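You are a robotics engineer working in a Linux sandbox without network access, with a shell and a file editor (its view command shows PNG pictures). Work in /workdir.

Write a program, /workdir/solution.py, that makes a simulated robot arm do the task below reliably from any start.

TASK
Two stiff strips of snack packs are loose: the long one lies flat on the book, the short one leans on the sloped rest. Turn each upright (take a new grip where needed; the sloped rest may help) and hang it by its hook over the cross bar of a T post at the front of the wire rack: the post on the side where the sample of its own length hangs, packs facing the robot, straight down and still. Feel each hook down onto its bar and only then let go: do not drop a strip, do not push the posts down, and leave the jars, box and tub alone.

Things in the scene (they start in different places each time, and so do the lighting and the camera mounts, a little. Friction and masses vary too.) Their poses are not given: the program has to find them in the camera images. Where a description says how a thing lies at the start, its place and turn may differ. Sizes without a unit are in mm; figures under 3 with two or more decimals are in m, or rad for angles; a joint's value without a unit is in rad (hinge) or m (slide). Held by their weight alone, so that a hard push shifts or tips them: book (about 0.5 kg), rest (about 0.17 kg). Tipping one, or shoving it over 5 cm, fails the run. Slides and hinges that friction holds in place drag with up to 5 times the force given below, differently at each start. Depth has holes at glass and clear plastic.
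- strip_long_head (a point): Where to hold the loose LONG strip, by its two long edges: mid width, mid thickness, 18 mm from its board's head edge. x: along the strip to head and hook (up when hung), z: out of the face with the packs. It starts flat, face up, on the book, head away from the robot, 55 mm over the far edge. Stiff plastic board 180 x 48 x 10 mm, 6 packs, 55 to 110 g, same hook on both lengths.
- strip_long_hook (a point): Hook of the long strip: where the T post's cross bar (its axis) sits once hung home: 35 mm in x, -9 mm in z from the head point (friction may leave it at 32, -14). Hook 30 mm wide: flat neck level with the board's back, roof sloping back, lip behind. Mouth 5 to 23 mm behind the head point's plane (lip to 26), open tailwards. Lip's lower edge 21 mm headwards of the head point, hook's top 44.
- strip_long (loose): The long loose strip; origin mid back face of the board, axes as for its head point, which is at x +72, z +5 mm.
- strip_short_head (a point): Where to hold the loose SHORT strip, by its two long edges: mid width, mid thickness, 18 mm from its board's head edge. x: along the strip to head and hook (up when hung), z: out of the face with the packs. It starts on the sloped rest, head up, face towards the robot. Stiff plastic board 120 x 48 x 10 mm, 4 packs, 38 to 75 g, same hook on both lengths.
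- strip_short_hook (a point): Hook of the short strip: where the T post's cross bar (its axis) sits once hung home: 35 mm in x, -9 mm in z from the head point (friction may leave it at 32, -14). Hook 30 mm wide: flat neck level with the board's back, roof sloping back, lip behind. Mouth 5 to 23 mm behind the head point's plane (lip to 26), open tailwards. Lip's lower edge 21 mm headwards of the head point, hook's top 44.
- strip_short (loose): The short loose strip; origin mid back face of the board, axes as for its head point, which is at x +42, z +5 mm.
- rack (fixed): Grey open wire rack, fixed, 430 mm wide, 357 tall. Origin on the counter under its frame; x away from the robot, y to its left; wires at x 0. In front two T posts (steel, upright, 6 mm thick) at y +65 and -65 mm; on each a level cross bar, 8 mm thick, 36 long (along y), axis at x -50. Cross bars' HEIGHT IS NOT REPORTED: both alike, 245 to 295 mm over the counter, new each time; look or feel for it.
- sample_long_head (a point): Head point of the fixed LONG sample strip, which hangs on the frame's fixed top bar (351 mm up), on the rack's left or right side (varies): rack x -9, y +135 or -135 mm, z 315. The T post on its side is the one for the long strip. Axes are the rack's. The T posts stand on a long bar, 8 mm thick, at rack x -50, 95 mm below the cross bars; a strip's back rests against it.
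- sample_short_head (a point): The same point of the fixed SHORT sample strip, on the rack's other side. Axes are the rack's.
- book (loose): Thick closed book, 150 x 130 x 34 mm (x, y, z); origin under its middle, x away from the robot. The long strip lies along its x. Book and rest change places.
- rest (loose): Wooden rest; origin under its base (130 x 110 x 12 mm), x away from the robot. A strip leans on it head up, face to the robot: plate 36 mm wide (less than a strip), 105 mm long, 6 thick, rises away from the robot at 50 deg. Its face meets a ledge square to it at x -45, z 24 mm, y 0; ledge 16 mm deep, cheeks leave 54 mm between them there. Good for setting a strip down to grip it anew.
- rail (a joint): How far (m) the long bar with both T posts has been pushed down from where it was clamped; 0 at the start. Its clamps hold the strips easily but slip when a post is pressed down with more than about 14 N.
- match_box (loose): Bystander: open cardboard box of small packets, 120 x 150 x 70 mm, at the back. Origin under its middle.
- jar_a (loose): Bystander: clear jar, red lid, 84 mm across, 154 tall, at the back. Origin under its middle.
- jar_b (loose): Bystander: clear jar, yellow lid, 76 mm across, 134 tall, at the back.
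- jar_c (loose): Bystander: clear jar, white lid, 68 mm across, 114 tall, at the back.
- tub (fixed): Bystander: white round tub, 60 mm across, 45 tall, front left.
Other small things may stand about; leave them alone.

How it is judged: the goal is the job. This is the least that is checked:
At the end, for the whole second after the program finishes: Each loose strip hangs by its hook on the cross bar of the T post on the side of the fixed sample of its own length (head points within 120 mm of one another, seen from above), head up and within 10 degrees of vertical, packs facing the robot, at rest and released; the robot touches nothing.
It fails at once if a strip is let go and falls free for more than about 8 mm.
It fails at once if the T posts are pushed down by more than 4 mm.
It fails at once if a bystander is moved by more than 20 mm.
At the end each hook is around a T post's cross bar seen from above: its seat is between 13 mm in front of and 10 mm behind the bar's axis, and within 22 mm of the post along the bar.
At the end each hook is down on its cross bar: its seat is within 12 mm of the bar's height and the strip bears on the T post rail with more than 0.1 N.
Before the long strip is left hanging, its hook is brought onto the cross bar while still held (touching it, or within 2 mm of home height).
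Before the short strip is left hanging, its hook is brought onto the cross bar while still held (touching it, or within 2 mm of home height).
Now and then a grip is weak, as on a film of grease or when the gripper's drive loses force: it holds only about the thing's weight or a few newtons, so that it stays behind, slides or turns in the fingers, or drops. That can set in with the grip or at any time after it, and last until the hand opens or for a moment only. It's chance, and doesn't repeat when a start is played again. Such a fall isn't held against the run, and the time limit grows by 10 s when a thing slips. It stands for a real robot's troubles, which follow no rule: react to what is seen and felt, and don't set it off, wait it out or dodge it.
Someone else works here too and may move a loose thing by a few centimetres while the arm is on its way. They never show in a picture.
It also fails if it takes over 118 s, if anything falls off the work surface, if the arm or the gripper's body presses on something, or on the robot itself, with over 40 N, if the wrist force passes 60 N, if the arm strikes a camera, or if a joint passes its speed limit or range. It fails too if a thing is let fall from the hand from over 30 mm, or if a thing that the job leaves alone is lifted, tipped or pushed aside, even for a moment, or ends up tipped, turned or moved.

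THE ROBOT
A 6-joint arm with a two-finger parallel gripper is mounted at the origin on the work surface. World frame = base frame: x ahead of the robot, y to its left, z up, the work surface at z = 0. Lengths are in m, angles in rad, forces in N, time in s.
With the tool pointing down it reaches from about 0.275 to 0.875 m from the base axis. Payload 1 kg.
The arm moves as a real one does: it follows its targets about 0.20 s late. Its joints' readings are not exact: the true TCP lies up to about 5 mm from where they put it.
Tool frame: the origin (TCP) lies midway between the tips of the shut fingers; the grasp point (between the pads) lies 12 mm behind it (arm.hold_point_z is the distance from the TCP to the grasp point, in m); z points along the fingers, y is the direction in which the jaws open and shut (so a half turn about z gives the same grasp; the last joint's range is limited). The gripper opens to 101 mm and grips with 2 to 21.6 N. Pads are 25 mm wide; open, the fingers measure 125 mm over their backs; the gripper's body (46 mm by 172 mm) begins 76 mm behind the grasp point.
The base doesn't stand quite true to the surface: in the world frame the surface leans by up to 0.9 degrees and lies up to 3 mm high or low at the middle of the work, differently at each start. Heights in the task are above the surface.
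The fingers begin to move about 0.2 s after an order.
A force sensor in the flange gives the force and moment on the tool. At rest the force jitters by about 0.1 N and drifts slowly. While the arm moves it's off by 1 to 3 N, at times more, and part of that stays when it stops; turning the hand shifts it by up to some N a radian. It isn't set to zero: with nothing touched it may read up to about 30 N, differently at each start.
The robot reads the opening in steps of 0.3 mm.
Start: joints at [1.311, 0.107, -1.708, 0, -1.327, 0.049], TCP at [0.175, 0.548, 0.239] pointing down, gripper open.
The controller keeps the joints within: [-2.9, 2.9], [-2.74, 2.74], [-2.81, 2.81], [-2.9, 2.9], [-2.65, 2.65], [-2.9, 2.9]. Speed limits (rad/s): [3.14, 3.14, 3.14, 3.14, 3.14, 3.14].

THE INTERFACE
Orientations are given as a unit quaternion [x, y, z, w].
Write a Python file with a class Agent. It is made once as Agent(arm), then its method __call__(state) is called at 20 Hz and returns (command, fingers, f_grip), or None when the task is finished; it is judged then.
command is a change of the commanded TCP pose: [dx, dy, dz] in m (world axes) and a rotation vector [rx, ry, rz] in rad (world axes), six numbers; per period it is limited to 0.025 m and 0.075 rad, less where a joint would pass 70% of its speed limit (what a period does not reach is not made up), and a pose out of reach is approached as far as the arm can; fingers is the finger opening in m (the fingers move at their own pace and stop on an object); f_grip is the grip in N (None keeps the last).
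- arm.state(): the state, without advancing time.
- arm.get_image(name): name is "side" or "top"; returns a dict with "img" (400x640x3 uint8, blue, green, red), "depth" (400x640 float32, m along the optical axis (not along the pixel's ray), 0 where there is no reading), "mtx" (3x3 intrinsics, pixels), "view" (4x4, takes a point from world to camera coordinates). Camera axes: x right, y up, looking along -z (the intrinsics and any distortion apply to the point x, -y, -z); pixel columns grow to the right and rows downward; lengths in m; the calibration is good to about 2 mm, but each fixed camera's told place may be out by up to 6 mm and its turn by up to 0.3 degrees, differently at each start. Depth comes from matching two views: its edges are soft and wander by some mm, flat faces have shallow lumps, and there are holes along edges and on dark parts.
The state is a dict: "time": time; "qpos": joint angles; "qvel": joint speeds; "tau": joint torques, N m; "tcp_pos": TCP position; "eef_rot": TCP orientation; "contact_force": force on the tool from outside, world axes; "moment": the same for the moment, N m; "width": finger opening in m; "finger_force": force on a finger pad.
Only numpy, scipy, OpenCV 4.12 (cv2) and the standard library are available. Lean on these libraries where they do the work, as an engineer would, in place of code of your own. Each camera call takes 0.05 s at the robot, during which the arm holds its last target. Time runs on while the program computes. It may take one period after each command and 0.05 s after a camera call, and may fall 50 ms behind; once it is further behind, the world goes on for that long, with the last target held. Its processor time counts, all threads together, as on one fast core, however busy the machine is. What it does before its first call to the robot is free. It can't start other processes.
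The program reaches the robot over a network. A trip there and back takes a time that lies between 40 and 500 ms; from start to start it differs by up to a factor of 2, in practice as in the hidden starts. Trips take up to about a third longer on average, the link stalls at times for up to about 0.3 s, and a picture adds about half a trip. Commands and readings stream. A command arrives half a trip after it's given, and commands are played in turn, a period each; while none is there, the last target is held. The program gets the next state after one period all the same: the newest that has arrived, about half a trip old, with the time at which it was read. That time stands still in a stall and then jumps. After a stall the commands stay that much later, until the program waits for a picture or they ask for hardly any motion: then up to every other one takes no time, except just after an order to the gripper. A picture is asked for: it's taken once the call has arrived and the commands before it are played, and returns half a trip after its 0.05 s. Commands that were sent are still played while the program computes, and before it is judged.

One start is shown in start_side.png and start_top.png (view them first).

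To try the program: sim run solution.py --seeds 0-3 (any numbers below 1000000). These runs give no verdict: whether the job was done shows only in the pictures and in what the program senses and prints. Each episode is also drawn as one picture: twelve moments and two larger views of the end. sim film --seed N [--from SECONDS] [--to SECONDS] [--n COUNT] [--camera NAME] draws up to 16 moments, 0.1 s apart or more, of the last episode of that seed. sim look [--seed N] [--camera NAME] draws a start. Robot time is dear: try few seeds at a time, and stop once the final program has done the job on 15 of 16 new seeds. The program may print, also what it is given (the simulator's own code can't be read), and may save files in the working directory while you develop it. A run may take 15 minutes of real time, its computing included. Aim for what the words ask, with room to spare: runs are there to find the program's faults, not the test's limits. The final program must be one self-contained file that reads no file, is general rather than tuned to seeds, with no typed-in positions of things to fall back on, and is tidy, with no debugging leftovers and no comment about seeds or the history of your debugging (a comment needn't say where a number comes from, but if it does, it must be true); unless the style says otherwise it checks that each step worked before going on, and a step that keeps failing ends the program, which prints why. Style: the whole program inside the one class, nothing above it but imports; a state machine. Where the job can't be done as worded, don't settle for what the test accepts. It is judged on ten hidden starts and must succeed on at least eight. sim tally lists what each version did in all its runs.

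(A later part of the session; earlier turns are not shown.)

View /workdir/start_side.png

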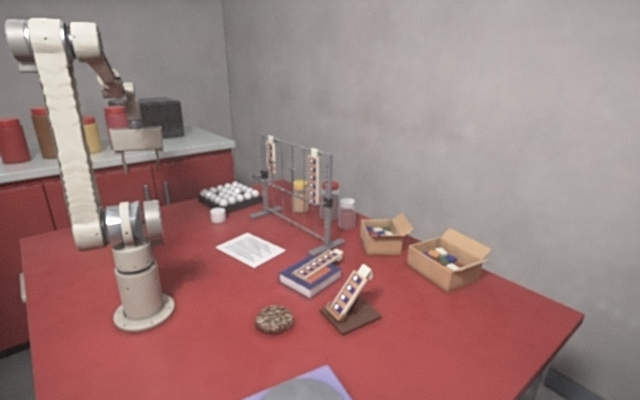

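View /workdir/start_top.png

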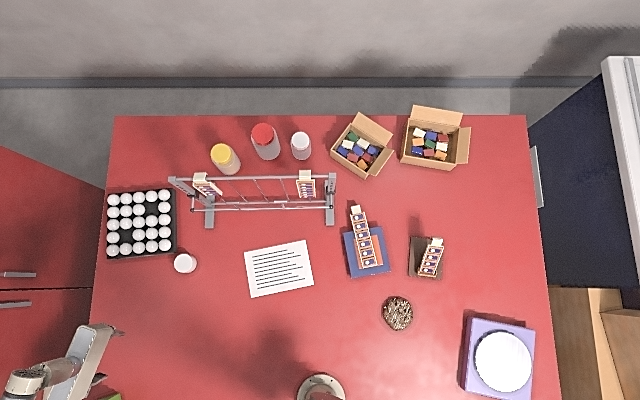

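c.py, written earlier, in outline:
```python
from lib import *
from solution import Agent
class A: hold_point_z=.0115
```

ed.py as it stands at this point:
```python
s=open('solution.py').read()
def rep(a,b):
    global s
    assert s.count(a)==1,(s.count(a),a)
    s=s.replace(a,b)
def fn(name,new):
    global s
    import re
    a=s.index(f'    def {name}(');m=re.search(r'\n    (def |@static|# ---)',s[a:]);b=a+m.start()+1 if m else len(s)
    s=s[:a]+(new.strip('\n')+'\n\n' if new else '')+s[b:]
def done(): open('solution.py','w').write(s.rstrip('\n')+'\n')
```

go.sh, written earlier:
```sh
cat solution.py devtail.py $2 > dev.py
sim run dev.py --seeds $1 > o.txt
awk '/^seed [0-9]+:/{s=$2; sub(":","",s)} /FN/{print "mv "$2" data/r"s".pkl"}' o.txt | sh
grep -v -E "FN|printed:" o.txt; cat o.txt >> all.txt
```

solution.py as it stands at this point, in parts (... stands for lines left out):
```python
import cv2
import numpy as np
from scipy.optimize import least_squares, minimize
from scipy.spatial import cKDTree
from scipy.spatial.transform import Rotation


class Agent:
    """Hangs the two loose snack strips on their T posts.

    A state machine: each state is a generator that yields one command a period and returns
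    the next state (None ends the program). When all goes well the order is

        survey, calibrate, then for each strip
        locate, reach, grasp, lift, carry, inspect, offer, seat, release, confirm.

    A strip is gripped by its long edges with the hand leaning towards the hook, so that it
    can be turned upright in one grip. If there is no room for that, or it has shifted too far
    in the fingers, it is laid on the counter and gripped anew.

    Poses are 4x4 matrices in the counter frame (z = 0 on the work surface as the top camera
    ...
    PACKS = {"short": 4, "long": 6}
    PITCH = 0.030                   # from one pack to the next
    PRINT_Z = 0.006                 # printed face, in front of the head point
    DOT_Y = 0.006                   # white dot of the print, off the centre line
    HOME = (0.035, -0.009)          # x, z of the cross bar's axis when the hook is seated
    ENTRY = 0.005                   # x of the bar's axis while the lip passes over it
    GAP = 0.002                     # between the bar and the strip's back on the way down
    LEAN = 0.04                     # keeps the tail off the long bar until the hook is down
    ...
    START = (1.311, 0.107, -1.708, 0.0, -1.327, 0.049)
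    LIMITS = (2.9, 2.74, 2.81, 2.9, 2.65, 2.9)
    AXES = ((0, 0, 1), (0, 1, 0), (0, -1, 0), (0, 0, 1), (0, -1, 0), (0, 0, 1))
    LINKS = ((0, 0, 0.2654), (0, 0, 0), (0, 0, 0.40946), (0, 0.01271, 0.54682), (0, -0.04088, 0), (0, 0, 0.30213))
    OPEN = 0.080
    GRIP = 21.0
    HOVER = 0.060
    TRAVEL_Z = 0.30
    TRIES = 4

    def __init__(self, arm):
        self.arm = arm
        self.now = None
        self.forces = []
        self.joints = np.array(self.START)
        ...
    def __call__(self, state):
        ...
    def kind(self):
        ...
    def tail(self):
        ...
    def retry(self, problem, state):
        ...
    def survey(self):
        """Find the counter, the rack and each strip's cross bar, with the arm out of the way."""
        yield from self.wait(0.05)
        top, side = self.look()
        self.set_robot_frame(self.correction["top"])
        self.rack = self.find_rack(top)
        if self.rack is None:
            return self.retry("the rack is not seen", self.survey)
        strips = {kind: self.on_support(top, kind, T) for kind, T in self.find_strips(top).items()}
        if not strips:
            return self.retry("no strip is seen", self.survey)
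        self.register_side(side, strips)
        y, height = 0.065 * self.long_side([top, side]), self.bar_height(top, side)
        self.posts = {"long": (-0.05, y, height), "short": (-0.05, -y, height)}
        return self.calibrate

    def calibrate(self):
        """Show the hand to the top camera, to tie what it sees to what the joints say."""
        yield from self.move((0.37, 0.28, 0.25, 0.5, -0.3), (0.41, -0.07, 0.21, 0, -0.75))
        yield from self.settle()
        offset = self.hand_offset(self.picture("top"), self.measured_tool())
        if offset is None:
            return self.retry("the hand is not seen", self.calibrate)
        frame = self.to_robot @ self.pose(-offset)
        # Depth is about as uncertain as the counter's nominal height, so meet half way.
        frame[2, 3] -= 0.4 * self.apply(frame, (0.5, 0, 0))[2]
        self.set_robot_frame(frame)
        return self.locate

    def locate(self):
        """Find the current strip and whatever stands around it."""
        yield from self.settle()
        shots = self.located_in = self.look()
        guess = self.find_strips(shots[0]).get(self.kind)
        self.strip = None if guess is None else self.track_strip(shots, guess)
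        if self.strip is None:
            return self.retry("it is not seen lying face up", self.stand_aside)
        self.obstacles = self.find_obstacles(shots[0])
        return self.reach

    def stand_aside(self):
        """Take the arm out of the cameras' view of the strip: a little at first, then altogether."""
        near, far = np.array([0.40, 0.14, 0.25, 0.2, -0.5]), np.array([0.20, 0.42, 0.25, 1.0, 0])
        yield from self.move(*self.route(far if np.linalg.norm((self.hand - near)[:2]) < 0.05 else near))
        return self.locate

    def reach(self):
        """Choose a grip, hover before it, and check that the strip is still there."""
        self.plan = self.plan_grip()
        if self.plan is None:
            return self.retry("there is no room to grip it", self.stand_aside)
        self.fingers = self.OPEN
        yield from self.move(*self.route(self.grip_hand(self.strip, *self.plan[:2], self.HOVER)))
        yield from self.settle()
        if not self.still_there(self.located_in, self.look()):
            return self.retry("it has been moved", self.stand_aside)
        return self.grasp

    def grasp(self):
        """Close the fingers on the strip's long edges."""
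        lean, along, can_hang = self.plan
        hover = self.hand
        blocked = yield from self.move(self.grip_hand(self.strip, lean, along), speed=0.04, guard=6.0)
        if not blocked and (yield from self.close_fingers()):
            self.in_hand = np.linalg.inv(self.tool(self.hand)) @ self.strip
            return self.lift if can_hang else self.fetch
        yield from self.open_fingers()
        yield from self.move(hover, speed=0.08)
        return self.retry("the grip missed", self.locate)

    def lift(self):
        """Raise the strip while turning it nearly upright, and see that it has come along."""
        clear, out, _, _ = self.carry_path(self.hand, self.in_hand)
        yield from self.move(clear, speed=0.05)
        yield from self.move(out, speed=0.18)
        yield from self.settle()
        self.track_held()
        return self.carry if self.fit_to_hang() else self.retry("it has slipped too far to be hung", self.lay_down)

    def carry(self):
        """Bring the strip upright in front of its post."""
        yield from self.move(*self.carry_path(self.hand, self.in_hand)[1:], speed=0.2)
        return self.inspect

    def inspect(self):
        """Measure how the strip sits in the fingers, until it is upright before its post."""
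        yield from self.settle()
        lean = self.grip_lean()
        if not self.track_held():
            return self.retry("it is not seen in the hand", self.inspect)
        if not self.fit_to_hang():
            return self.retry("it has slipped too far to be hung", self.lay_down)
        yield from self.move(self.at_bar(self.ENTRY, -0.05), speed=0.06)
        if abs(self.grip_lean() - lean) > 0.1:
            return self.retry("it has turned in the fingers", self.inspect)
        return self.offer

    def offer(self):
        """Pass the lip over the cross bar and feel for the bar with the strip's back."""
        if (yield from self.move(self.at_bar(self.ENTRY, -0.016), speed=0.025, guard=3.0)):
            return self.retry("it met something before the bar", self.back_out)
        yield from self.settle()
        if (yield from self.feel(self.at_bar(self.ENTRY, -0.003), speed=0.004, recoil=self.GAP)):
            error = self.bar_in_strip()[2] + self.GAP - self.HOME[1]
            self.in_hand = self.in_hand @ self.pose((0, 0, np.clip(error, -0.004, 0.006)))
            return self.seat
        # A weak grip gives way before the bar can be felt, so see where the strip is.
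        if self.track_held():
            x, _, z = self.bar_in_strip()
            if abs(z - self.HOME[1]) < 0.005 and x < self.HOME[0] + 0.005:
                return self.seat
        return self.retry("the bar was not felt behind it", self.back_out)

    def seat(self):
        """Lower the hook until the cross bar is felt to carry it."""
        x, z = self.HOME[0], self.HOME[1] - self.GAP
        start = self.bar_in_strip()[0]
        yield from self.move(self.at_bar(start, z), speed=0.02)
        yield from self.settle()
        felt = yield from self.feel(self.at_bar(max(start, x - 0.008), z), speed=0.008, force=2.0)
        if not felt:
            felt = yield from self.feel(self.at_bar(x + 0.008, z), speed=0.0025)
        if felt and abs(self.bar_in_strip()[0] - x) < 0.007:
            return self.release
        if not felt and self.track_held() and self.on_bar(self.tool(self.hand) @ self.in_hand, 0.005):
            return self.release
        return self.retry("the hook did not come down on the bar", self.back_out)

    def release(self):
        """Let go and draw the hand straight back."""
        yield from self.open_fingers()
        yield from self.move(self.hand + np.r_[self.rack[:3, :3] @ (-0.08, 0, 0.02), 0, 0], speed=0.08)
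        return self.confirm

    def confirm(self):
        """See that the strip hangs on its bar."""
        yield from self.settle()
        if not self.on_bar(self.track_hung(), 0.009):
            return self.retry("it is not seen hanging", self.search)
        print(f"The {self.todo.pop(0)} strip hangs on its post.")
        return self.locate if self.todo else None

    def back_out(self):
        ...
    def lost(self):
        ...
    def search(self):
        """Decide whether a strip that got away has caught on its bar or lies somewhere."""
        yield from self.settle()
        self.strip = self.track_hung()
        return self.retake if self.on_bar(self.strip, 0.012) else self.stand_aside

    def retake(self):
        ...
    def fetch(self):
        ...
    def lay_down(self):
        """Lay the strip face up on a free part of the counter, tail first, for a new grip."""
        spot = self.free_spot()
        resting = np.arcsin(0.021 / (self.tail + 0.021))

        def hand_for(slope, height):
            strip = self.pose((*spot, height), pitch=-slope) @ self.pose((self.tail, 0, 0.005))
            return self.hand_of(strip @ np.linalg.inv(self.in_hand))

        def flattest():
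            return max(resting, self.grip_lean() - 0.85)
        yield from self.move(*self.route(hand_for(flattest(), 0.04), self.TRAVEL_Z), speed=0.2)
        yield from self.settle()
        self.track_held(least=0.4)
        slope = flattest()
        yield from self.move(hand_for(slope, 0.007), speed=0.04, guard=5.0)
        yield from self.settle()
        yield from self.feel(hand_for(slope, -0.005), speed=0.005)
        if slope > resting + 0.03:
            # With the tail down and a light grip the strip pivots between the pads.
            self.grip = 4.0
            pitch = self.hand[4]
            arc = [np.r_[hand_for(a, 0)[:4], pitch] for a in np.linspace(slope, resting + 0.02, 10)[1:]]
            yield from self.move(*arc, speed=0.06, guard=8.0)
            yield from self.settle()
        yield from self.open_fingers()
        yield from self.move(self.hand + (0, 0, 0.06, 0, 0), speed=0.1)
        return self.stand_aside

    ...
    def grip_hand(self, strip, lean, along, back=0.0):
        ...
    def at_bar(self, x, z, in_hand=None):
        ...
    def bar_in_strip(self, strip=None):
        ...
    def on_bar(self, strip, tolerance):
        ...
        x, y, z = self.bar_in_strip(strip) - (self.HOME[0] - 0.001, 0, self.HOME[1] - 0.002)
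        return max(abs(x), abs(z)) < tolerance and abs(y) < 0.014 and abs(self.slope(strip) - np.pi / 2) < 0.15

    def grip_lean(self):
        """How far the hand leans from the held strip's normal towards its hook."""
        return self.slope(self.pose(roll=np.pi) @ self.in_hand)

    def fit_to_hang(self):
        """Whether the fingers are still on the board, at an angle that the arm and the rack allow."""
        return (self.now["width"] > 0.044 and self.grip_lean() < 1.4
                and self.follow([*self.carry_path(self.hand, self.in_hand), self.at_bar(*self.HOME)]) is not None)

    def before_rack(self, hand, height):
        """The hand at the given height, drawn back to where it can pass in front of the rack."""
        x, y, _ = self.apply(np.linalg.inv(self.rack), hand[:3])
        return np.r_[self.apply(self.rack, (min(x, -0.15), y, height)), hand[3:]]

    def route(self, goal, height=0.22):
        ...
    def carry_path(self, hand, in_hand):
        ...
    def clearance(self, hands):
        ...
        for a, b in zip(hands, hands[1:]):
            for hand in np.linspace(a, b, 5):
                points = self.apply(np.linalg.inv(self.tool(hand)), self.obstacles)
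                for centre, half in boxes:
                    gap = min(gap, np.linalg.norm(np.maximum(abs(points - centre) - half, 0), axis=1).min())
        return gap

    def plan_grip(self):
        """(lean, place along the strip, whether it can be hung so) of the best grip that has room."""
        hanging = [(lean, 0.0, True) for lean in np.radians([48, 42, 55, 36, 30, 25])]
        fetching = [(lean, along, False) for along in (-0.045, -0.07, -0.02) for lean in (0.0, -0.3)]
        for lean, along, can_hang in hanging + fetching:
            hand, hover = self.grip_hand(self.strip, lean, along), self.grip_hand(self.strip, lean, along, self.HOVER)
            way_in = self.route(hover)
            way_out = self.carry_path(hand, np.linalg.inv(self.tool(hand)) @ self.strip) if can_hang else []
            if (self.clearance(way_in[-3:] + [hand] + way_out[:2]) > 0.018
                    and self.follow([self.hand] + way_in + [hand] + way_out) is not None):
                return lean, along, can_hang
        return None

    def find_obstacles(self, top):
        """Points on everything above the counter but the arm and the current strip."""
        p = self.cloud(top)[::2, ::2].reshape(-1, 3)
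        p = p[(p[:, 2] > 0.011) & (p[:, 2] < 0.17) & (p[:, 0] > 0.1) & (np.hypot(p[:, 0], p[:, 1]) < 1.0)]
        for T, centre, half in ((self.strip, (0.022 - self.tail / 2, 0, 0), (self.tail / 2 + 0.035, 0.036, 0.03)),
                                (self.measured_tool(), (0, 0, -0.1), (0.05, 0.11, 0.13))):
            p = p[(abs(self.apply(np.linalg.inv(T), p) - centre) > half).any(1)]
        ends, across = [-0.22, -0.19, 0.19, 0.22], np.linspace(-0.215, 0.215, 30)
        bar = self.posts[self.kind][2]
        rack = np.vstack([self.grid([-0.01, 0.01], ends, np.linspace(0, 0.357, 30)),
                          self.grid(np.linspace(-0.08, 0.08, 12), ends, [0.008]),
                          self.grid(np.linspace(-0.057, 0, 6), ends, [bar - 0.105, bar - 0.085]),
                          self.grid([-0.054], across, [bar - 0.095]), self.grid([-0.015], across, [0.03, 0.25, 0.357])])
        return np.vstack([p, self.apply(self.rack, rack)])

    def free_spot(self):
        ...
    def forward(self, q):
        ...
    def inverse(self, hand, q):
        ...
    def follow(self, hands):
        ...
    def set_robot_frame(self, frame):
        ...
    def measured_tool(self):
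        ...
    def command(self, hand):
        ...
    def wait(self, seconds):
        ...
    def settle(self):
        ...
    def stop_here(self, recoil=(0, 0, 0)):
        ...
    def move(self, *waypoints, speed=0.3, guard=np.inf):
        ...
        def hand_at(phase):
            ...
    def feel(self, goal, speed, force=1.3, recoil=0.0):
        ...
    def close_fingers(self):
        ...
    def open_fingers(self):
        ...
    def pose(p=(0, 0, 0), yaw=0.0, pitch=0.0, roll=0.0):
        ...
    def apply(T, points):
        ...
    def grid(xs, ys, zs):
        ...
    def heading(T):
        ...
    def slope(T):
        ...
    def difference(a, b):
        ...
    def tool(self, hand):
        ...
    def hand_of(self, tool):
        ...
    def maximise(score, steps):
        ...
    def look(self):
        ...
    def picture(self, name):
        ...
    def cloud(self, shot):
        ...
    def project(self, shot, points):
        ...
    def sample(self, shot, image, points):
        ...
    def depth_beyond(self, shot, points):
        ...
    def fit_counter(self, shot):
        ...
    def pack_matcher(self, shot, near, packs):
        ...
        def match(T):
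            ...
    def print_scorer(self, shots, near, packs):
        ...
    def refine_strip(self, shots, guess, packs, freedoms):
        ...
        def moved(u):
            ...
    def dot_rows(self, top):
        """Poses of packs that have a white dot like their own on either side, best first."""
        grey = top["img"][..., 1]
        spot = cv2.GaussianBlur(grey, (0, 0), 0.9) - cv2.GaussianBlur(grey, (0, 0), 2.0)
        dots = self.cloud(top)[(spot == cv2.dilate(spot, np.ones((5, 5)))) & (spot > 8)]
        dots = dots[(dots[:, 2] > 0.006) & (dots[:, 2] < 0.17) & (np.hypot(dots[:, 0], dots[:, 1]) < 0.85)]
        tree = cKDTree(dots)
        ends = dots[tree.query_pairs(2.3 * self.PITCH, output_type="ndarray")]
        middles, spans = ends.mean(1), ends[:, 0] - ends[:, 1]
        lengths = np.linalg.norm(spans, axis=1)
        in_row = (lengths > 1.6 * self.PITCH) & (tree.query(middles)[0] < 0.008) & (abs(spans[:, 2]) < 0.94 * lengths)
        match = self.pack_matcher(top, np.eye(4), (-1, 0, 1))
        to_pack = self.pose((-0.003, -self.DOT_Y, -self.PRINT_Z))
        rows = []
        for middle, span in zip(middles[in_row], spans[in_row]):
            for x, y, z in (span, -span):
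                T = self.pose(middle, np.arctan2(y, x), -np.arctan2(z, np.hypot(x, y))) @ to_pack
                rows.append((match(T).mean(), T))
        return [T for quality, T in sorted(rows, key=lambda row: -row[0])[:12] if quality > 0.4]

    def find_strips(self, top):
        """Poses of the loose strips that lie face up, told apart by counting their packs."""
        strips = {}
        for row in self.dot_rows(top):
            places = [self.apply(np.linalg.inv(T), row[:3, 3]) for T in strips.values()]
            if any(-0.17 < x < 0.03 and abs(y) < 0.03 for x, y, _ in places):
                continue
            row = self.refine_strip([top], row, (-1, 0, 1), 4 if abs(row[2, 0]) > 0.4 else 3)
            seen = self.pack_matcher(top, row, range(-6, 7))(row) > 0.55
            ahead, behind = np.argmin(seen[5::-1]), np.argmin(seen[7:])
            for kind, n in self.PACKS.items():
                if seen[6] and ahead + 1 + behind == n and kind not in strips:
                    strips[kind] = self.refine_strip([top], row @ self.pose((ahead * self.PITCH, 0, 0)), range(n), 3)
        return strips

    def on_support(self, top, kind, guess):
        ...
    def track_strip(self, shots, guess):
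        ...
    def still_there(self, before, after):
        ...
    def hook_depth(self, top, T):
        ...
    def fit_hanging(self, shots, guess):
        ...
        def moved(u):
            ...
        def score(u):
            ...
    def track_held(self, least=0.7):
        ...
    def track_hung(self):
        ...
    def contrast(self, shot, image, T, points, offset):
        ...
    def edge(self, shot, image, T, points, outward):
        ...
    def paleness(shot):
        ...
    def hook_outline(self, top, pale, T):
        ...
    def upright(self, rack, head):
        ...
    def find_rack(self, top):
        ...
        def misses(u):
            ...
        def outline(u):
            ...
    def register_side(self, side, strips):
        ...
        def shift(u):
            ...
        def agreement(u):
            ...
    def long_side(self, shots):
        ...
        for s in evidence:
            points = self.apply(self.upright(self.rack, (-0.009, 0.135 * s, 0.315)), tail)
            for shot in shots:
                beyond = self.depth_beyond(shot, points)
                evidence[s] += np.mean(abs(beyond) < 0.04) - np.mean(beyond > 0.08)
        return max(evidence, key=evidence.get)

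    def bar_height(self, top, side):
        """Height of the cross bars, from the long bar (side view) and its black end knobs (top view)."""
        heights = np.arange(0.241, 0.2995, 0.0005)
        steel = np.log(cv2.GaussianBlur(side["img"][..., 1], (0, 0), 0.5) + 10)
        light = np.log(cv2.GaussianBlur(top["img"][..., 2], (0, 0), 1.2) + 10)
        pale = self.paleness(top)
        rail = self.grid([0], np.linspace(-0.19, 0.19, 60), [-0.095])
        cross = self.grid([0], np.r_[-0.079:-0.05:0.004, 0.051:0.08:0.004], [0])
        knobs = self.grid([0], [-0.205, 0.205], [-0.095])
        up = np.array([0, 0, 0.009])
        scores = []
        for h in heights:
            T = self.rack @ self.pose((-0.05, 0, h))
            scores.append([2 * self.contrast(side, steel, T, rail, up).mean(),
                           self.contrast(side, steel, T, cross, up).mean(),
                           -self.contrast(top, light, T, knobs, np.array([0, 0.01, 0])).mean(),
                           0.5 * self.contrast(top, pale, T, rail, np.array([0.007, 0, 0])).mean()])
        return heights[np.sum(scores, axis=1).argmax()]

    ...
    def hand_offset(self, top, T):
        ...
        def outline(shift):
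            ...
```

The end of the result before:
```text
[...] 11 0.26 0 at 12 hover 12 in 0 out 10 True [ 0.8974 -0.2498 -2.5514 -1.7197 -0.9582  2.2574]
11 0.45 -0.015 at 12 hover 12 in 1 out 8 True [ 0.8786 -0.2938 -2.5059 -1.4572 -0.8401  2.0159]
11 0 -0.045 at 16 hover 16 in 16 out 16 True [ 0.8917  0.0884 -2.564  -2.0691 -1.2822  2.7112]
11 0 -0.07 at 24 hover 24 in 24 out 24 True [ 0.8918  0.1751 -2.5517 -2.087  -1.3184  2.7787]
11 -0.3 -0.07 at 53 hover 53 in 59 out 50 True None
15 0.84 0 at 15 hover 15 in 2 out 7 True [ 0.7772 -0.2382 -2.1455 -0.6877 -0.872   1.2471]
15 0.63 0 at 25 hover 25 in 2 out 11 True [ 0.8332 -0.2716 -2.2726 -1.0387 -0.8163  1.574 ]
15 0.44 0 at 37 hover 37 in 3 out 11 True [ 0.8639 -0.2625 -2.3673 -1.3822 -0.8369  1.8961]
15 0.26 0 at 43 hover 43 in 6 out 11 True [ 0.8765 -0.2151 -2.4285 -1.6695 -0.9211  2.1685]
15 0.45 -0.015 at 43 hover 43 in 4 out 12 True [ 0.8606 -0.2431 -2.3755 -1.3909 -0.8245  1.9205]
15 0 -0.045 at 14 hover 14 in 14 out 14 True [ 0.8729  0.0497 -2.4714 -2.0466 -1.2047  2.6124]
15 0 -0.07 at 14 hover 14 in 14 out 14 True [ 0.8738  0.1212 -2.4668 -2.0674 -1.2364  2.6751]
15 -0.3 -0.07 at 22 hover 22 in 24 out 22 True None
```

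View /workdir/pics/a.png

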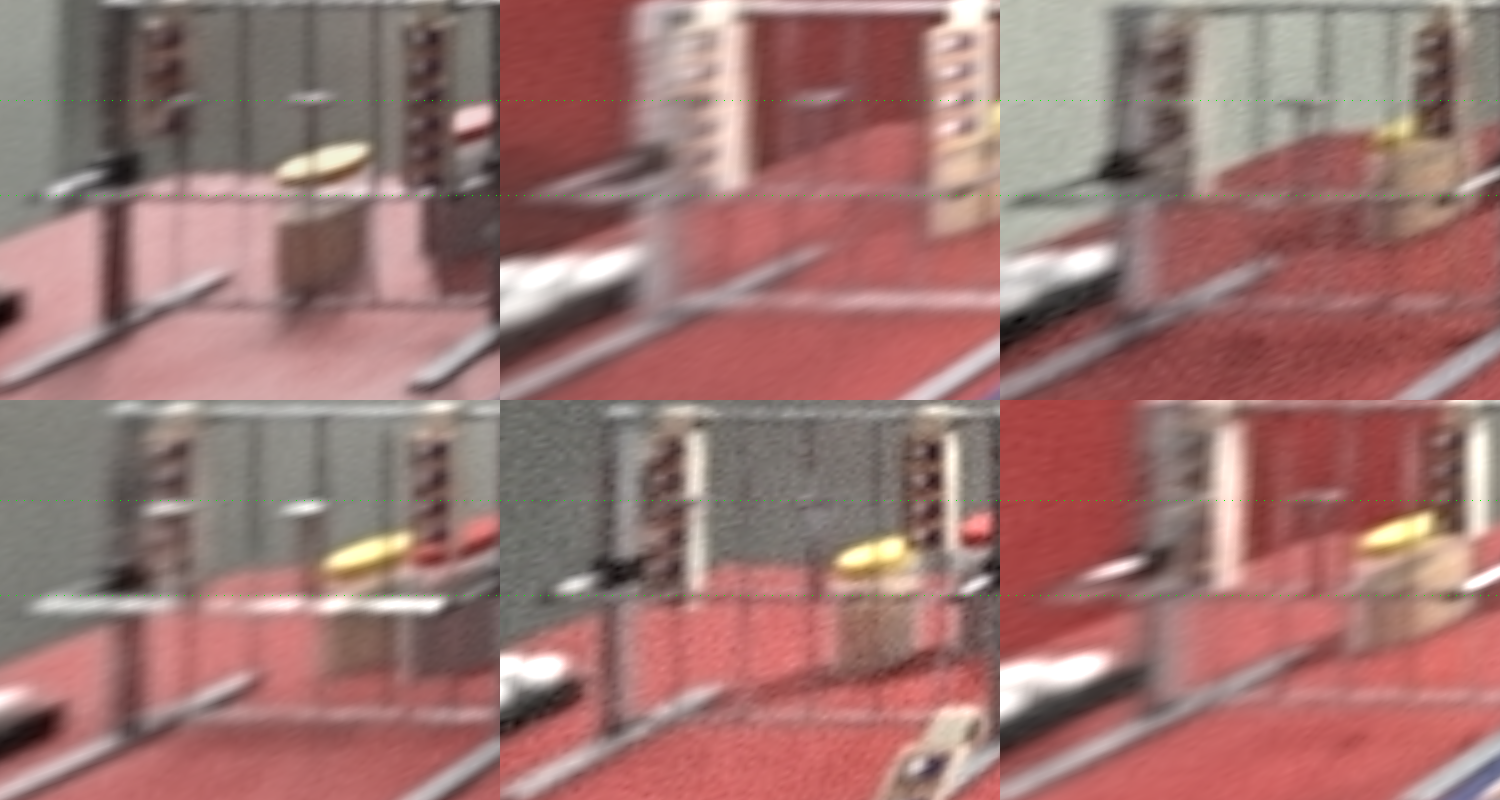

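```bash
cd /workdir; cat > d.py <<'E'
from c import *
E_=[]
for s in range(16):
  a,d,I=get(s);top,side=I[:2];side['view']=[m for m in I if m['name']=='side'][1]['view'];z=[im['T'][2,3] for im in I if im['state']=='confirm' and 'T' in im];h=np.mean(z)+.035
  lg=np.log(cv2.GaussianBlur(side["img"],(0,0),.5)+10)
  hs=np.arange(.235,.305,.0005);pale=a.paleness(top)
  rail=a.grid([0],np.linspace(-.19,.19,120),[-.095]);cross=a.grid([0],np.r_[-.079:-.05:.004,.051:.08:.004],[0]);up=np.array([0,0,.009]);sc=[]
  for x in hs:
    T=a.rack@a.pose((-.05,0,x));c=a.contrast(side,lg,T,rail,up);c2=a.contrast(side,lg,T,rail,up*1.4)
    g=2*c[:,1].mean();ch=4*(c2[:,1]-c2[:,2]).mean();mag=np.linalg.norm(c.reshape(12,10,3).mean(1),axis=1).mean();tp=.5*a.contrast(top,pale,T,rail,np.array([.007,0,0])).mean()
    sc.append([g,ch,mag,tp,ch+mag+tp,ch+tp+.3*g])
  sc=np.array(sc);e=(hs[sc.argmax(0)]-h)*1e3;E_.append(e);print(s,round((a.posts['long'][2]-h)*1e3,1),e.round(1),sc.max(0).round(2))
print(np.mean(E_,0),np.std(E_,0))
E
python3 d.py
```

```text
0 0.6 [ 0.1 -0.4  0.1  3.1  0.1  0.1] [0.73 0.68 0.58 0.31 1.57 1.2 ]
1 0.4 [-0.1 -0.6 -0.1  1.4 -0.1 -0.1] [0.63 0.49 0.51 0.4  1.39 1.07]
2 3.7 [ 3.7  3.7  3.7 -4.8  3.7  3.2] [0.36 0.29 0.29 0.18 0.74 0.56]
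3 2.7 [ 4.2  3.2 13.7 -2.3  3.7  3.2] [0.39 0.16 0.33 0.19 0.64 0.43]
4 3.5 [3. 2. 3. 2. 2. 2.] [0.16 0.3  0.13 0.31 0.74 0.66]
5 1.7 [1.2 0.7 1.2 1.7 1.2 1.2] [0.6  0.53 0.48 0.25 1.26 0.95]
6 1.3 [0.8 0.3 0.8 5.3 0.8 0.8] [0.24 0.32 0.19 0.4  0.9  0.78]
7 2.3 [ 4.8  3.3 -4.7  1.8  3.8  3.3] [0.14 0.27 0.12 0.34 0.71 0.64]
8 1.9 [2.9 1.9 2.4 1.4 1.9 1.9] [0.24 0.3  0.19 0.23 0.72 0.6 ]
9 1.0 [1. 1. 1. 2. 1. 1.] [0.77 0.79 0.61 0.3  1.7  1.32]
10 1.4 [-0.1 -0.1 -0.1 -1.6 -0.1 -0.1] [0.24 0.3  0.19 0.34 0.83 0.71]
11 2.5 [2.  1.5 2.  3.5 1.5 1.5] [0.24 0.38 0.24 0.3  0.91 0.74]
12 8.3 [ 8.8  4.8  4.8 -5.2  4.8  5.3] [0.11 0.24 0.12 0.22 0.57 0.47]
13 1.0 [ 1.   0.   1.  -1.5  0.5  0.5] [0.64 0.38 0.53 0.19 1.09 0.76]
14 4.9 [ 6.9  3.4 -4.1 -1.6  4.9  3.9] [0.21 0.17 0.18 0.13 0.44 0.34]
15 5.6 [ 8.1  6.6 22.1  0.1  8.6  6.6] [0.1  0.24 0.15 0.19 0.5  0.45]
[3.0267 1.9642 2.9329 0.3392 2.4017 2.1517] [2.7853 1.9905 6.307  2.8422 2.2897 1.8968]
```

```bash
cd /workdir; python3 - <<'E'
from ed import *
fn('bar_height','''
    def bar_height(self, top, side):
        """Height of the cross bars, from where the long bar under them crosses the red counter."""
        log = np.log(cv2.GaussianBlur(side["img"], (0, 0), 0.5) + 10)
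        steel, pale = 4.6 * log[..., 1] - 4.0 * log[..., 2], self.paleness(top)
        long_bar = self.grid([-0.05], np.linspace(-0.19, 0.19, 120), [-0.095])

        def shows(height):
            T = self.rack @ self.pose((0, 0, height))
            return (self.contrast(side, steel, T, long_bar, np.array([0, 0, 0.012])).mean()
                    + 0.5 * self.contrast(top, pale, T, long_bar, np.array([0.007, 0, 0])).mean())
        # The bar's upper side catches the light, so it shows a little high.
        return max(np.arange(0.243, 0.3, 0.0005), key=shows) - 0.001
''')
rep('''            seen = self.pack_matcher(top, row, range(-6, 7))(row) > 0.55
''','''            match = self.pack_matcher(top, row, range(-6, 7))
            if match(row)[6] < 0.6:
                continue
            row = self.refine_strip([top], row, np.flatnonzero(match(row) > 0.5) - 6, 3)
            seen = match(row) > 0.5
''')
rep("(dots[:, 2] > 0.006)","(dots[:, 2] > 0.003)")
rep('''        p = self.cloud(top)[::2, ::2].reshape(-1, 3)
        p = p[(p[:, 2] > 0.011) & (p[:, 2] < 0.17) & (p[:, 0] > 0.1) & (np.hypot(p[:, 0], p[:, 1]) < 1.0)]
        for T, centre, half in ((self.strip, (0.022 - self.tail / 2, 0, 0), (self.tail / 2 + 0.035, 0.036, 0.03)),
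                                (self.measured_tool(), (0, 0, -0.1), (0.05, 0.11, 0.13))):
            p = p[(abs(self.apply(np.linalg.inv(T), p) - centre) > half).any(1)]
''','''        p = self.cloud(top)[::2, ::2]
        # Only the arm and the rack are this tall, and depth smears around them.
        p = p[cv2.dilate(np.uint8(p[..., 2] > 0.18), np.ones((9, 9))) == 0]
        p = p[(p[:, 2] > 0.013) & (p[:, 0] > 0.1) & (np.hypot(p[:, 0], p[:, 1]) < 1.0)]
        from_strip = abs(self.apply(np.linalg.inv(self.strip), p) - (0.022 - self.tail / 2, 0, 0))
        p = p[(from_strip > (self.tail / 2 + 0.035, 0.036, 0.03)).any(1)]
''')
rep('"""Points on everything above the counter but the arm and the current strip."""','"""Points on the things around the current strip: the rack from its known shape, the rest from depth."""')
fn('route','''
    def beside_rack(self, hand, height):
        """The hand at the given height, stepped aside if it is close to the rack's right upright."""
        x, y, _ = self.apply(np.linalg.inv(self.rack), hand[:3])
        if x > -0.15 and y < -0.25:
            y = min(y, -0.35)
        return np.r_[self.apply(self.rack, (x, y, height)), hand[3:]]

    def route(self, goal, height=0.22):
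        """Waypoints to a goal, over the things on the counter and around the rack."""
        ends = []
        for hand in (self.hand, goal):
            cruise = self.before_rack(self.beside_rack(hand, 0), max(hand[2], height))
            cruise[4] = np.clip(cruise[4], -0.5, 0)
            ends.append([self.beside_rack(hand, min(hand[2] + 0.04, cruise[2])), cruise])
        return ends[0] + ends[1][::-1] + [goal]
''')
fn('carry_path','''
    def lift_path(self, hand, in_hand):
        """Waypoints that take a strip from where it lay to the height at which it is carried."""
        aside = self.beside_rack(hand, hand[2] + 0.06)
        out = self.before_rack(aside, self.tail + 0.135)
        out[3:] = np.clip(hand[3], -0.3, 0.3), max(self.at_bar(*self.HOME, in_hand)[4], -0.55)
        return [hand + (0, 0, 0.03, 0, 0), aside, out]

    def carry_path(self, hand, in_hand):
        """Waypoints from there to the front of the post."""
        goal = self.at_bar(self.ENTRY, -0.05, in_hand)
        out, across = (self.before_rack(end, max(end[2], self.tail + 0.135)) for end in (hand, goal))
        out[4] = across[4] = max(goal[4], -0.55)
        return [out, across, goal]
''')
rep('''        clear, out, _, _ = self.carry_path(self.hand, self.in_hand)''','''        clear, *out = self.lift_path(self.hand, self.in_hand)''')
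rep("self.move(out, speed=0.18)","self.move(*out, speed=0.18)")
rep("self.carry_path(self.hand, self.in_hand)[1:]","self.carry_path(self.hand, self.in_hand)")
fn('fit_to_hang','''
    def fit_to_hang(self):
        """Whether the fingers are still on the board, at an angle that the arm and the rack allow."""
        path = [self.hand, *self.carry_path(self.hand, self.in_hand), self.at_bar(*self.HOME)]
        return self.now["width"] > 0.044 and self.grip_lean() < 1.4 and self.reachable(path)
''')
fn('follow','''
    def reachable(self, hands):
        """Whether a path from the present hand keeps off the joint limits and the singularities."""
        q = self.joints
        for a, b in zip(hands, hands[1:]):
            for hand in np.linspace(a, b, 6)[1:]:
                q, miss = self.inverse(hand, q)
                if miss > 0.002 or (abs(q) + 0.08 > self.LIMITS).any() or q[2] > -0.45 or q[4] > -0.25:
                    return False
        return True
''')
fn('plan_grip','''
    def plan_grip(self):
        """(lean, place along the strip, whether it can be hung so) of the best grip that has room."""
        hanging = [(lean, 0.0, True) for lean in np.radians([48, 42, 55, 36, 30, 25])]
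        fetching = [(lean, along, False) for along in (-0.045, -0.07) for lean in (0.0, -0.3)]
        for grips, margin in ((hanging, 0.018), (hanging, 0.011), (fetching, 0.018), (fetching, 0.008)):
            for lean, along, can_hang in grips:
                hand = self.grip_hand(self.strip, lean, along)
                in_hand = np.linalg.inv(self.tool(hand)) @ self.strip
                path = self.route(self.grip_hand(self.strip, lean, along, self.HOVER)) + [hand]
                lift = self.lift_path(hand, in_hand) if can_hang else []
                carry = self.carry_path(lift[-1], in_hand) if can_hang else []
                if self.clearance(path[2:] + lift) > margin and self.reachable([self.hand] + path + lift + carry):
                    return lean, along, can_hang
        return None
''')
fn('free_spot','''
    def on_tail(self, spot, slope, height=0.0):
        """Pose of the strip with its tail's edge over a spot (x, y, heading) of the counter."""
        return self.pose((*spot[:2], height), spot[2], -slope) @ self.pose((self.tail, 0, 0.005))

    def free_spot(self):
        """The spot of bare counter with most room for the strip and for the hand that grips it anew."""
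        top = self.located_in[0]
        tree = cKDTree(self.obstacles[:, :2])
        footprint = self.grid(np.linspace(-self.tail, 0.05, 12), [-0.03, 0, 0.03], [0])

        def room(spot):
            strip = self.on_tail(spot, 0.1)
            points = self.apply(strip, footprint)
            _, green, red = self.sample(top, top["img"], points).T
            hands = [self.grip_hand(strip, 0.85, 0, back) for back in (0, self.HOVER)]
            return (min(tree.query(points[:, :2])[0].min(), self.clearance(hands), 0.05)
                    - 0.03 * np.mean(green > 0.85 * red) - 0.01 * abs(spot[1]) - 0.004 * spot[2])
        heads = self.grid([0.28, 0.32, 0.36], np.arange(-0.1, 0.36, 0.05), [0, 0.5, 1.0])
        heads = heads[np.hypot(heads[:, 0], heads[:, 1]) > 0.355]
        return max(((x - self.tail * np.cos(a), y - self.tail * np.sin(a), a) for x, y, a in heads), key=room)
''')
rep('''            strip = self.pose((*spot, height), pitch=-slope) @ self.pose((self.tail, 0, 0.005))
            return self.hand_of(strip @ np.linalg.inv(self.in_hand))''','''            return self.hand_of(self.on_tail(spot, slope, height) @ np.linalg.inv(self.in_hand))''')
fn('stand_aside','''
    def stand_aside(self):
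        """Take the arm to the side of the counter where it hides least of what it was just working on."""
        left, far_left, right = np.array([(0.40, 0.14, 0.25, 0.2, -0.5), (0.15, 0.45, 0.25, 1.0, 0),
                                          (0.38, -0.15, 0.30, -0.2, -0.3)])
        if np.linalg.norm((self.hand - left)[:3]) < 0.01:
            goal = far_left
        else:
            goal = left if self.hand[1] < -0.05 else right
        yield from self.move(*self.route(goal))
        return self.locate
''')
fn('grasp','''
    def grasp(self):
        """Close the fingers on the strip's long edges."""
        lean, along, can_hang = self.plan
        hover, goal = self.hand, self.grip_hand(self.strip, lean, along)
        # Where the fingertips may meet the book or the counter, they feel their way.
        short_by = 0.016 if not can_hang else max(0.0, 0.027 - goal[2])
        blocked = yield from self.move(goal + (0, 0, short_by, 0, 0), speed=0.04, guard=5.0)
        if short_by and not blocked:
            yield from self.feel(goal, speed=0.005, recoil=0.0015)
        if not blocked and (yield from self.close_fingers()):
            self.in_hand = np.linalg.inv(self.tool(self.hand)) @ self.strip
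            return self.lift if can_hang else self.fetch
        yield from self.open_fingers()
        yield from self.move(hover, speed=0.08)
        return self.retry("the grip did not take", self.check)
''')
rep('''        yield from self.settle()
        if not self.still_there''','''        return self.check

    def check(self):
        """See that the strip is still where it was found."""
        yield from self.settle()
        if not self.still_there''')
rep("Choose a grip, hover before it, and check that the strip is still there.","Choose a grip and hover before it.")
rep("locate, reach, grasp,","locate, reach, check, grasp,")
fn('settle','''
    def caught_up(self):
        lag = (self.tool(self.hand) - self.measured_tool())[:3, 3]
        return np.linalg.norm(lag) < 0.001 and abs(self.now["qvel"]).max() < 0.02

    def settle(self):
        """Wait until the arm has caught up with its commands."""
        for _ in range(40):
            yield np.zeros(6)
            if self.caught_up():
                return
''')
fn('move','''
    def glide(self, waypoints, speed):
        """Commands that go smoothly through waypoints, slower where a joint would go too fast."""
        path = np.array([self.hand, *waypoints], float)
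        legs = np.diff(path, axis=0)
        times = np.maximum(np.linalg.norm(legs[:, :3], axis=1) / speed, np.linalg.norm(legs[:, 3:], axis=1) / 0.75)
        times = np.r_[0, np.cumsum(times + 1e-6)]
        step = 0.05 / max(times[-1], 0.3)

        def hand_at(phase):
            return [np.interp(times[-1] * phase ** 2 * (3 - 2 * phase), times, column) for column in path.T]
        phase = 0.0
        while phase < 1:
            swing = abs(self.inverse(hand_at(min(phase + step, 1)), self.joints)[0] - self.joints).max()
            phase = min(phase + step / max(1, swing / 0.075), 1)
            yield self.command(hand_at(phase))

    def move(self, *waypoints, speed=0.3, guard=None):
        """Go through waypoints. With a guard, also arrive; True if stopped by that change of force."""
        baseline = np.mean(self.forces, axis=0)
        for step in chain(self.glide(waypoints, speed), self.settle() if guard else ()):
            yield step
            if guard and np.linalg.norm(np.mean(self.forces[-2:], axis=0) - baseline) > guard:
                yield from self.stop_here()
                return True
        return False
''')
rep("import cv2\n","from itertools import chain\n\nimport cv2\n")
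rep('''        if (yield from self.move(self.at_bar(self.ENTRY, -0.016), speed=0.025, guard=3.0)):
            return self.retry("it met something before the bar", self.back_out)
        yield from self.settle()
        if (yield from self.feel(self.at_bar(self.ENTRY, -0.003), speed=0.004,''','''        if (yield from self.move(self.at_bar(self.ENTRY, -0.016), speed=0.03, guard=3.0)):
            return self.retry("it met something before the bar", self.back_out)
        if (yield from self.feel(self.at_bar(self.ENTRY, -0.003), speed=0.0035,''')
fn('seat','''
    def seat(self):
        """Lower the hook until the cross bar is felt to carry it."""
        x, z = self.HOME[0], self.HOME[1] - self.GAP
        start = self.bar_in_strip()[0]
        yield from self.move(self.at_bar(start, z), speed=0.02)
        yield from self.settle()
        felt = yield from self.feel(self.at_bar(max(start, x - 0.007), z), speed=0.009, force=2.0)
        if not felt:
            felt = yield from self.feel(self.at_bar(x + 0.012, z), speed=0.003)
        if felt and self.bar_in_strip()[0] > x - 0.008:
            return self.release
        # A weak grip slides before the bar can be felt, and leaves the hook on it.
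        if not felt and self.track_held() and self.on_bar(self.tool(self.hand) @ self.in_hand, 0.006):
            return self.release
        return self.retry("the hook did not come down on the bar", self.back_out)
''')
fn('on_bar','''
    def on_bar(self, strip, height_tolerance=0.012):
        """Whether a strip was seen, and is upright with its hook at home."""
        if strip is None:
            return False
        off = abs(self.bar_in_strip(strip) - (self.HOME[0], 0, self.HOME[1] - self.GAP))
        return (off < (height_tolerance, 0.014, 0.008)).all() and abs(self.slope(strip) - np.pi / 2) < 0.15
''')
rep("self.on_bar(self.track_hung(), 0.009)","self.on_bar(self.track_hung())")
rep("self.on_bar(self.strip, 0.012)","self.on_bar(self.strip)")
rep("    TRAVEL_Z = 0.30\n","")
rep("0.04), self.TRAVEL_Z), speed=0.2)","0.04), self.tail + 0.135), speed=0.25)")
done()
E
cat > f.sh <<'E'
grep -v -E "feel False .*28\.|locate w|confirm w|inspect w|offset"
E
bash go.sh 10,11,12,15 | bash f.sh
```

```text
seed 10: ran (62.78 s, 0.64 s of it while the program computed)
  peaks (forces smoothed over 0.04 s; joint_speed as a share of its limit): {'wrist_N': 9.57, 'joint_speed': 0.47}
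          plan [0.628 0.    1.   ] [ 0.557 -0.148  0.105] yaw 0.01 slope 0.86 cpu 0.29
    11.4 lift w=47.9 ff=21.0
          fit 1.28 [ 0.2 -3.   1.3] turn -0.4 hook 0.29 slope 67.1
          fit 1.33 [1.4 3.9 2.6] turn 0.5 hook 0.59 slope 88.2
          feel True [  4.9  -0.  -11.7] peak [-9.5  0.5  3. ] end [0.  0.4 0.1]
          feel True [ 31.3  -0.4 -10.6] peak [ 1.4 -0.1  3.1] end [ 1.4 -0.1  3.1]
          fit 1.37 [ 1.4  0.4 -0.1] turn -0.3 hook 0.57 slope 89.7
    The short strip hangs on its post.
          plan [0.733 0.    1.   ] [ 0.582 -0.397  0.039] yaw -0.11 slope -0.00 cpu 0.10
    40.2 lift w=47.9 ff=20.8
          fit 1.36 [ 1.5 -5.6  7.5] turn 0.2 hook 0.42 slope 73.7
          fit 1.15 [3.9 5.9 0.8] turn -0.9 hook 0.51 slope 86.8
          feel True [  5.   -0.2 -13.8] peak [-6.8 -0.2  2.1] end [-0.1  0.1 -0. ]
          feel True [ 28.6  -0.4 -10.6] peak [ 1.1 -0.6  3. ] end [ 1.1 -0.5  2.9]
          fit 1.21 [0.3 1.8 0.3] turn -1.0 hook 0.52 slope 89.0
    The long strip hangs on its post.
seed 11: ran (76.64 s, 0.51 s of it while the program computed)
  peaks (forces smoothed over 0.04 s; joint_speed as a share of its limit): {'wrist_N': 8.56, 'joint_speed': 0.48}
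          plan [0.838 0.    1.   ] [ 0.445 -0.371  0.106] yaw -0.20 slope 0.88 cpu 0.06
    short strip: the grip did not take; trying again.
    18.9 lift w=47.9 ff=21.0
          fit 1.25 [-0.4 -0.4 -2.7] turn 11.9 hook 0.61 slope 91.5
          fit 1.09 [-0.6  2.   1.9] turn -0.9 hook 0.43 slope 86.8
          feel True [  5.5   0.1 -11. ] peak [-5.3  0.7  1.5] end [-2.2  0.1 -0.3]
          feel True [ 33.3  -0.4 -10.4] peak [1.8 0.1 2.9] end [1.8 0.1 2.9]
          fit 1.14 [-0.5  0.9  0. ] turn -0.5 hook 0.60 slope 89.5
    The short strip hangs on its post.
          plan [0.733 0.    1.   ] [ 0.565 -0.163  0.038] yaw 0.29 slope -0.01 cpu 0.10
    50.6 lift w=47.9 ff=20.9
          fit 1.35 [2.6 0.3 5.4] turn 2.7 hook 0.26 slope 76.2
          fit 1.23 [-1.6  2.8  1.9] turn -2.8 hook 0.71 slope 84.9
          feel True [  5.4  -0.1 -11.1] peak [-9.   0.5  1.8] end [-8.7  0.9  2. ]
          feel True [ 34.7  -0.5 -10.5] peak [ 1.3 -0.7  3.5] end [ 1.5 -0.2  3.1]
          fit 1.19 [ 0.1 -0.8 -0.3] turn -0.6 hook 0.69 slope 89.4
    The long strip hangs on its post.
seed 12: ran (66.48 s, 0.6 s of it while the program computed)
  peaks (forces smoothed over 0.04 s; joint_speed as a share of its limit): {'wrist_N': 7.73, 'joint_speed': 0.48}
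          plan [0.838 0.    1.   ] [ 0.467 -0.367  0.106] yaw -0.20 slope 0.87 cpu 0.09
    11.9 lift w=47.9 ff=21.0
          fit 1.34 [ 2.7 -3.5  5. ] turn 0.3 hook 0.42 slope 79.8
          fit 1.28 [ 2.3  6.3 -2.2] turn -1.0 hook 0.70 slope 86.7
          feel True [  5.3   0.1 -11.5] peak [-6.   0.8  1. ] end [-1.7  0.4 -0.4]
          feel True [ 35.7  -0.5 -10.5] peak [ 0.8 -0.5  3.1] end [ 1.6 -0.3  2.5]
          fit 1.21 [-6.3  0.6  0.3] turn -0.2 hook 0.67 slope 89.8
    The short strip hangs on its post.
          plan [0.628 0.    1.   ] [ 0.658 -0.175  0.038] yaw 0.07 slope -0.01 cpu 0.10
    42.8 lift w=47.9 ff=21.0
          fit 1.18 [-0.2 -0.5  4.8] turn 0.4 hook 0.54 slope 67.9
          fit 1.18 [5.  2.9 1.8] turn -0.8 hook 0.70 slope 87.0
          feel True [  5.1  -0.3 -13.2] peak [-8.5 -0.1  1.6] end [-0.8 -0.2 -0.6]
          feel True [ 31.8  -0.4 -10.6] peak [ 1.8 -0.7  2.9] end [ 1.9 -0.5  2.8]
          fit 0.99 [-4.3  1.7 -0.2] turn 0.3 hook 0.57 slope 90.3
    The long strip hangs on its post.
seed 15: ran (67.54 s, 0.65 s of it while the program computed)
  peaks (forces smoothed over 0.04 s; joint_speed as a share of its limit): {'wrist_N': 7.26, 'joint_speed': 0.48}
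          plan [0.838 0.    1.   ] [ 0.463 -0.34   0.105] yaw -0.01 slope 0.87 cpu 0.09
    11.8 lift w=47.9 ff=21.0
          fit 1.44 [ 2.6 -2.3  2.7] turn 1.5 hook 0.60 slope 81.0
          fit 1.19 [ 3.8  2.7 -0.5] turn -1.5 hook 0.62 slope 86.3
          feel True [  5.3   0.1 -11.7] peak [-6.4  1.2  1.2] end [-0.9 -0.3 -0.4]
          feel True [ 35.8  -0.5 -10.5] peak [ 1.5 -0.1  2.9] end [ 1.6 -0.3  2.4]
          fit 1.11 [-5.9  1.3 -0.1] turn 1.9 hook 0.57 slope 91.9
    The short strip hangs on its post.
          plan [0.628 0.    1.   ] [ 0.626 -0.122  0.038] yaw 0.02 slope -0.01 cpu 0.13
    42.8 lift w=47.9 ff=21.0
          fit 1.22 [ 4.9 -1.7  3.6] turn 0.3 hook 0.38 slope 67.8
          fit 1.19 [1.7 1.9 2.7] turn -0.1 hook 0.65 slope 87.6
          feel True [  4.9  -0.2 -12.6] peak [-7.3 -0.1  1.8] end [-0.4 -0.3 -0.5]
          feel True [ 35.1  -0.4 -10.6] peak [ 1.3 -0.1  3.2] end [ 1.3 -0.1  3.2]
          fit 1.1 [-5.3  0.9  0.2] turn 0.1 hook 0.55 slope 90.1
    The long strip hangs on its post.
seed 10 drawn, picture: /workdir/pics/film_38_10.png
seed 11 drawn, picture: /workdir/pics/film_38_11.png
seed 12 drawn, picture: /workdir/pics/film_38_12.png
seed 15 drawn, picture: /workdir/pics/film_38_15.png
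4 run
```

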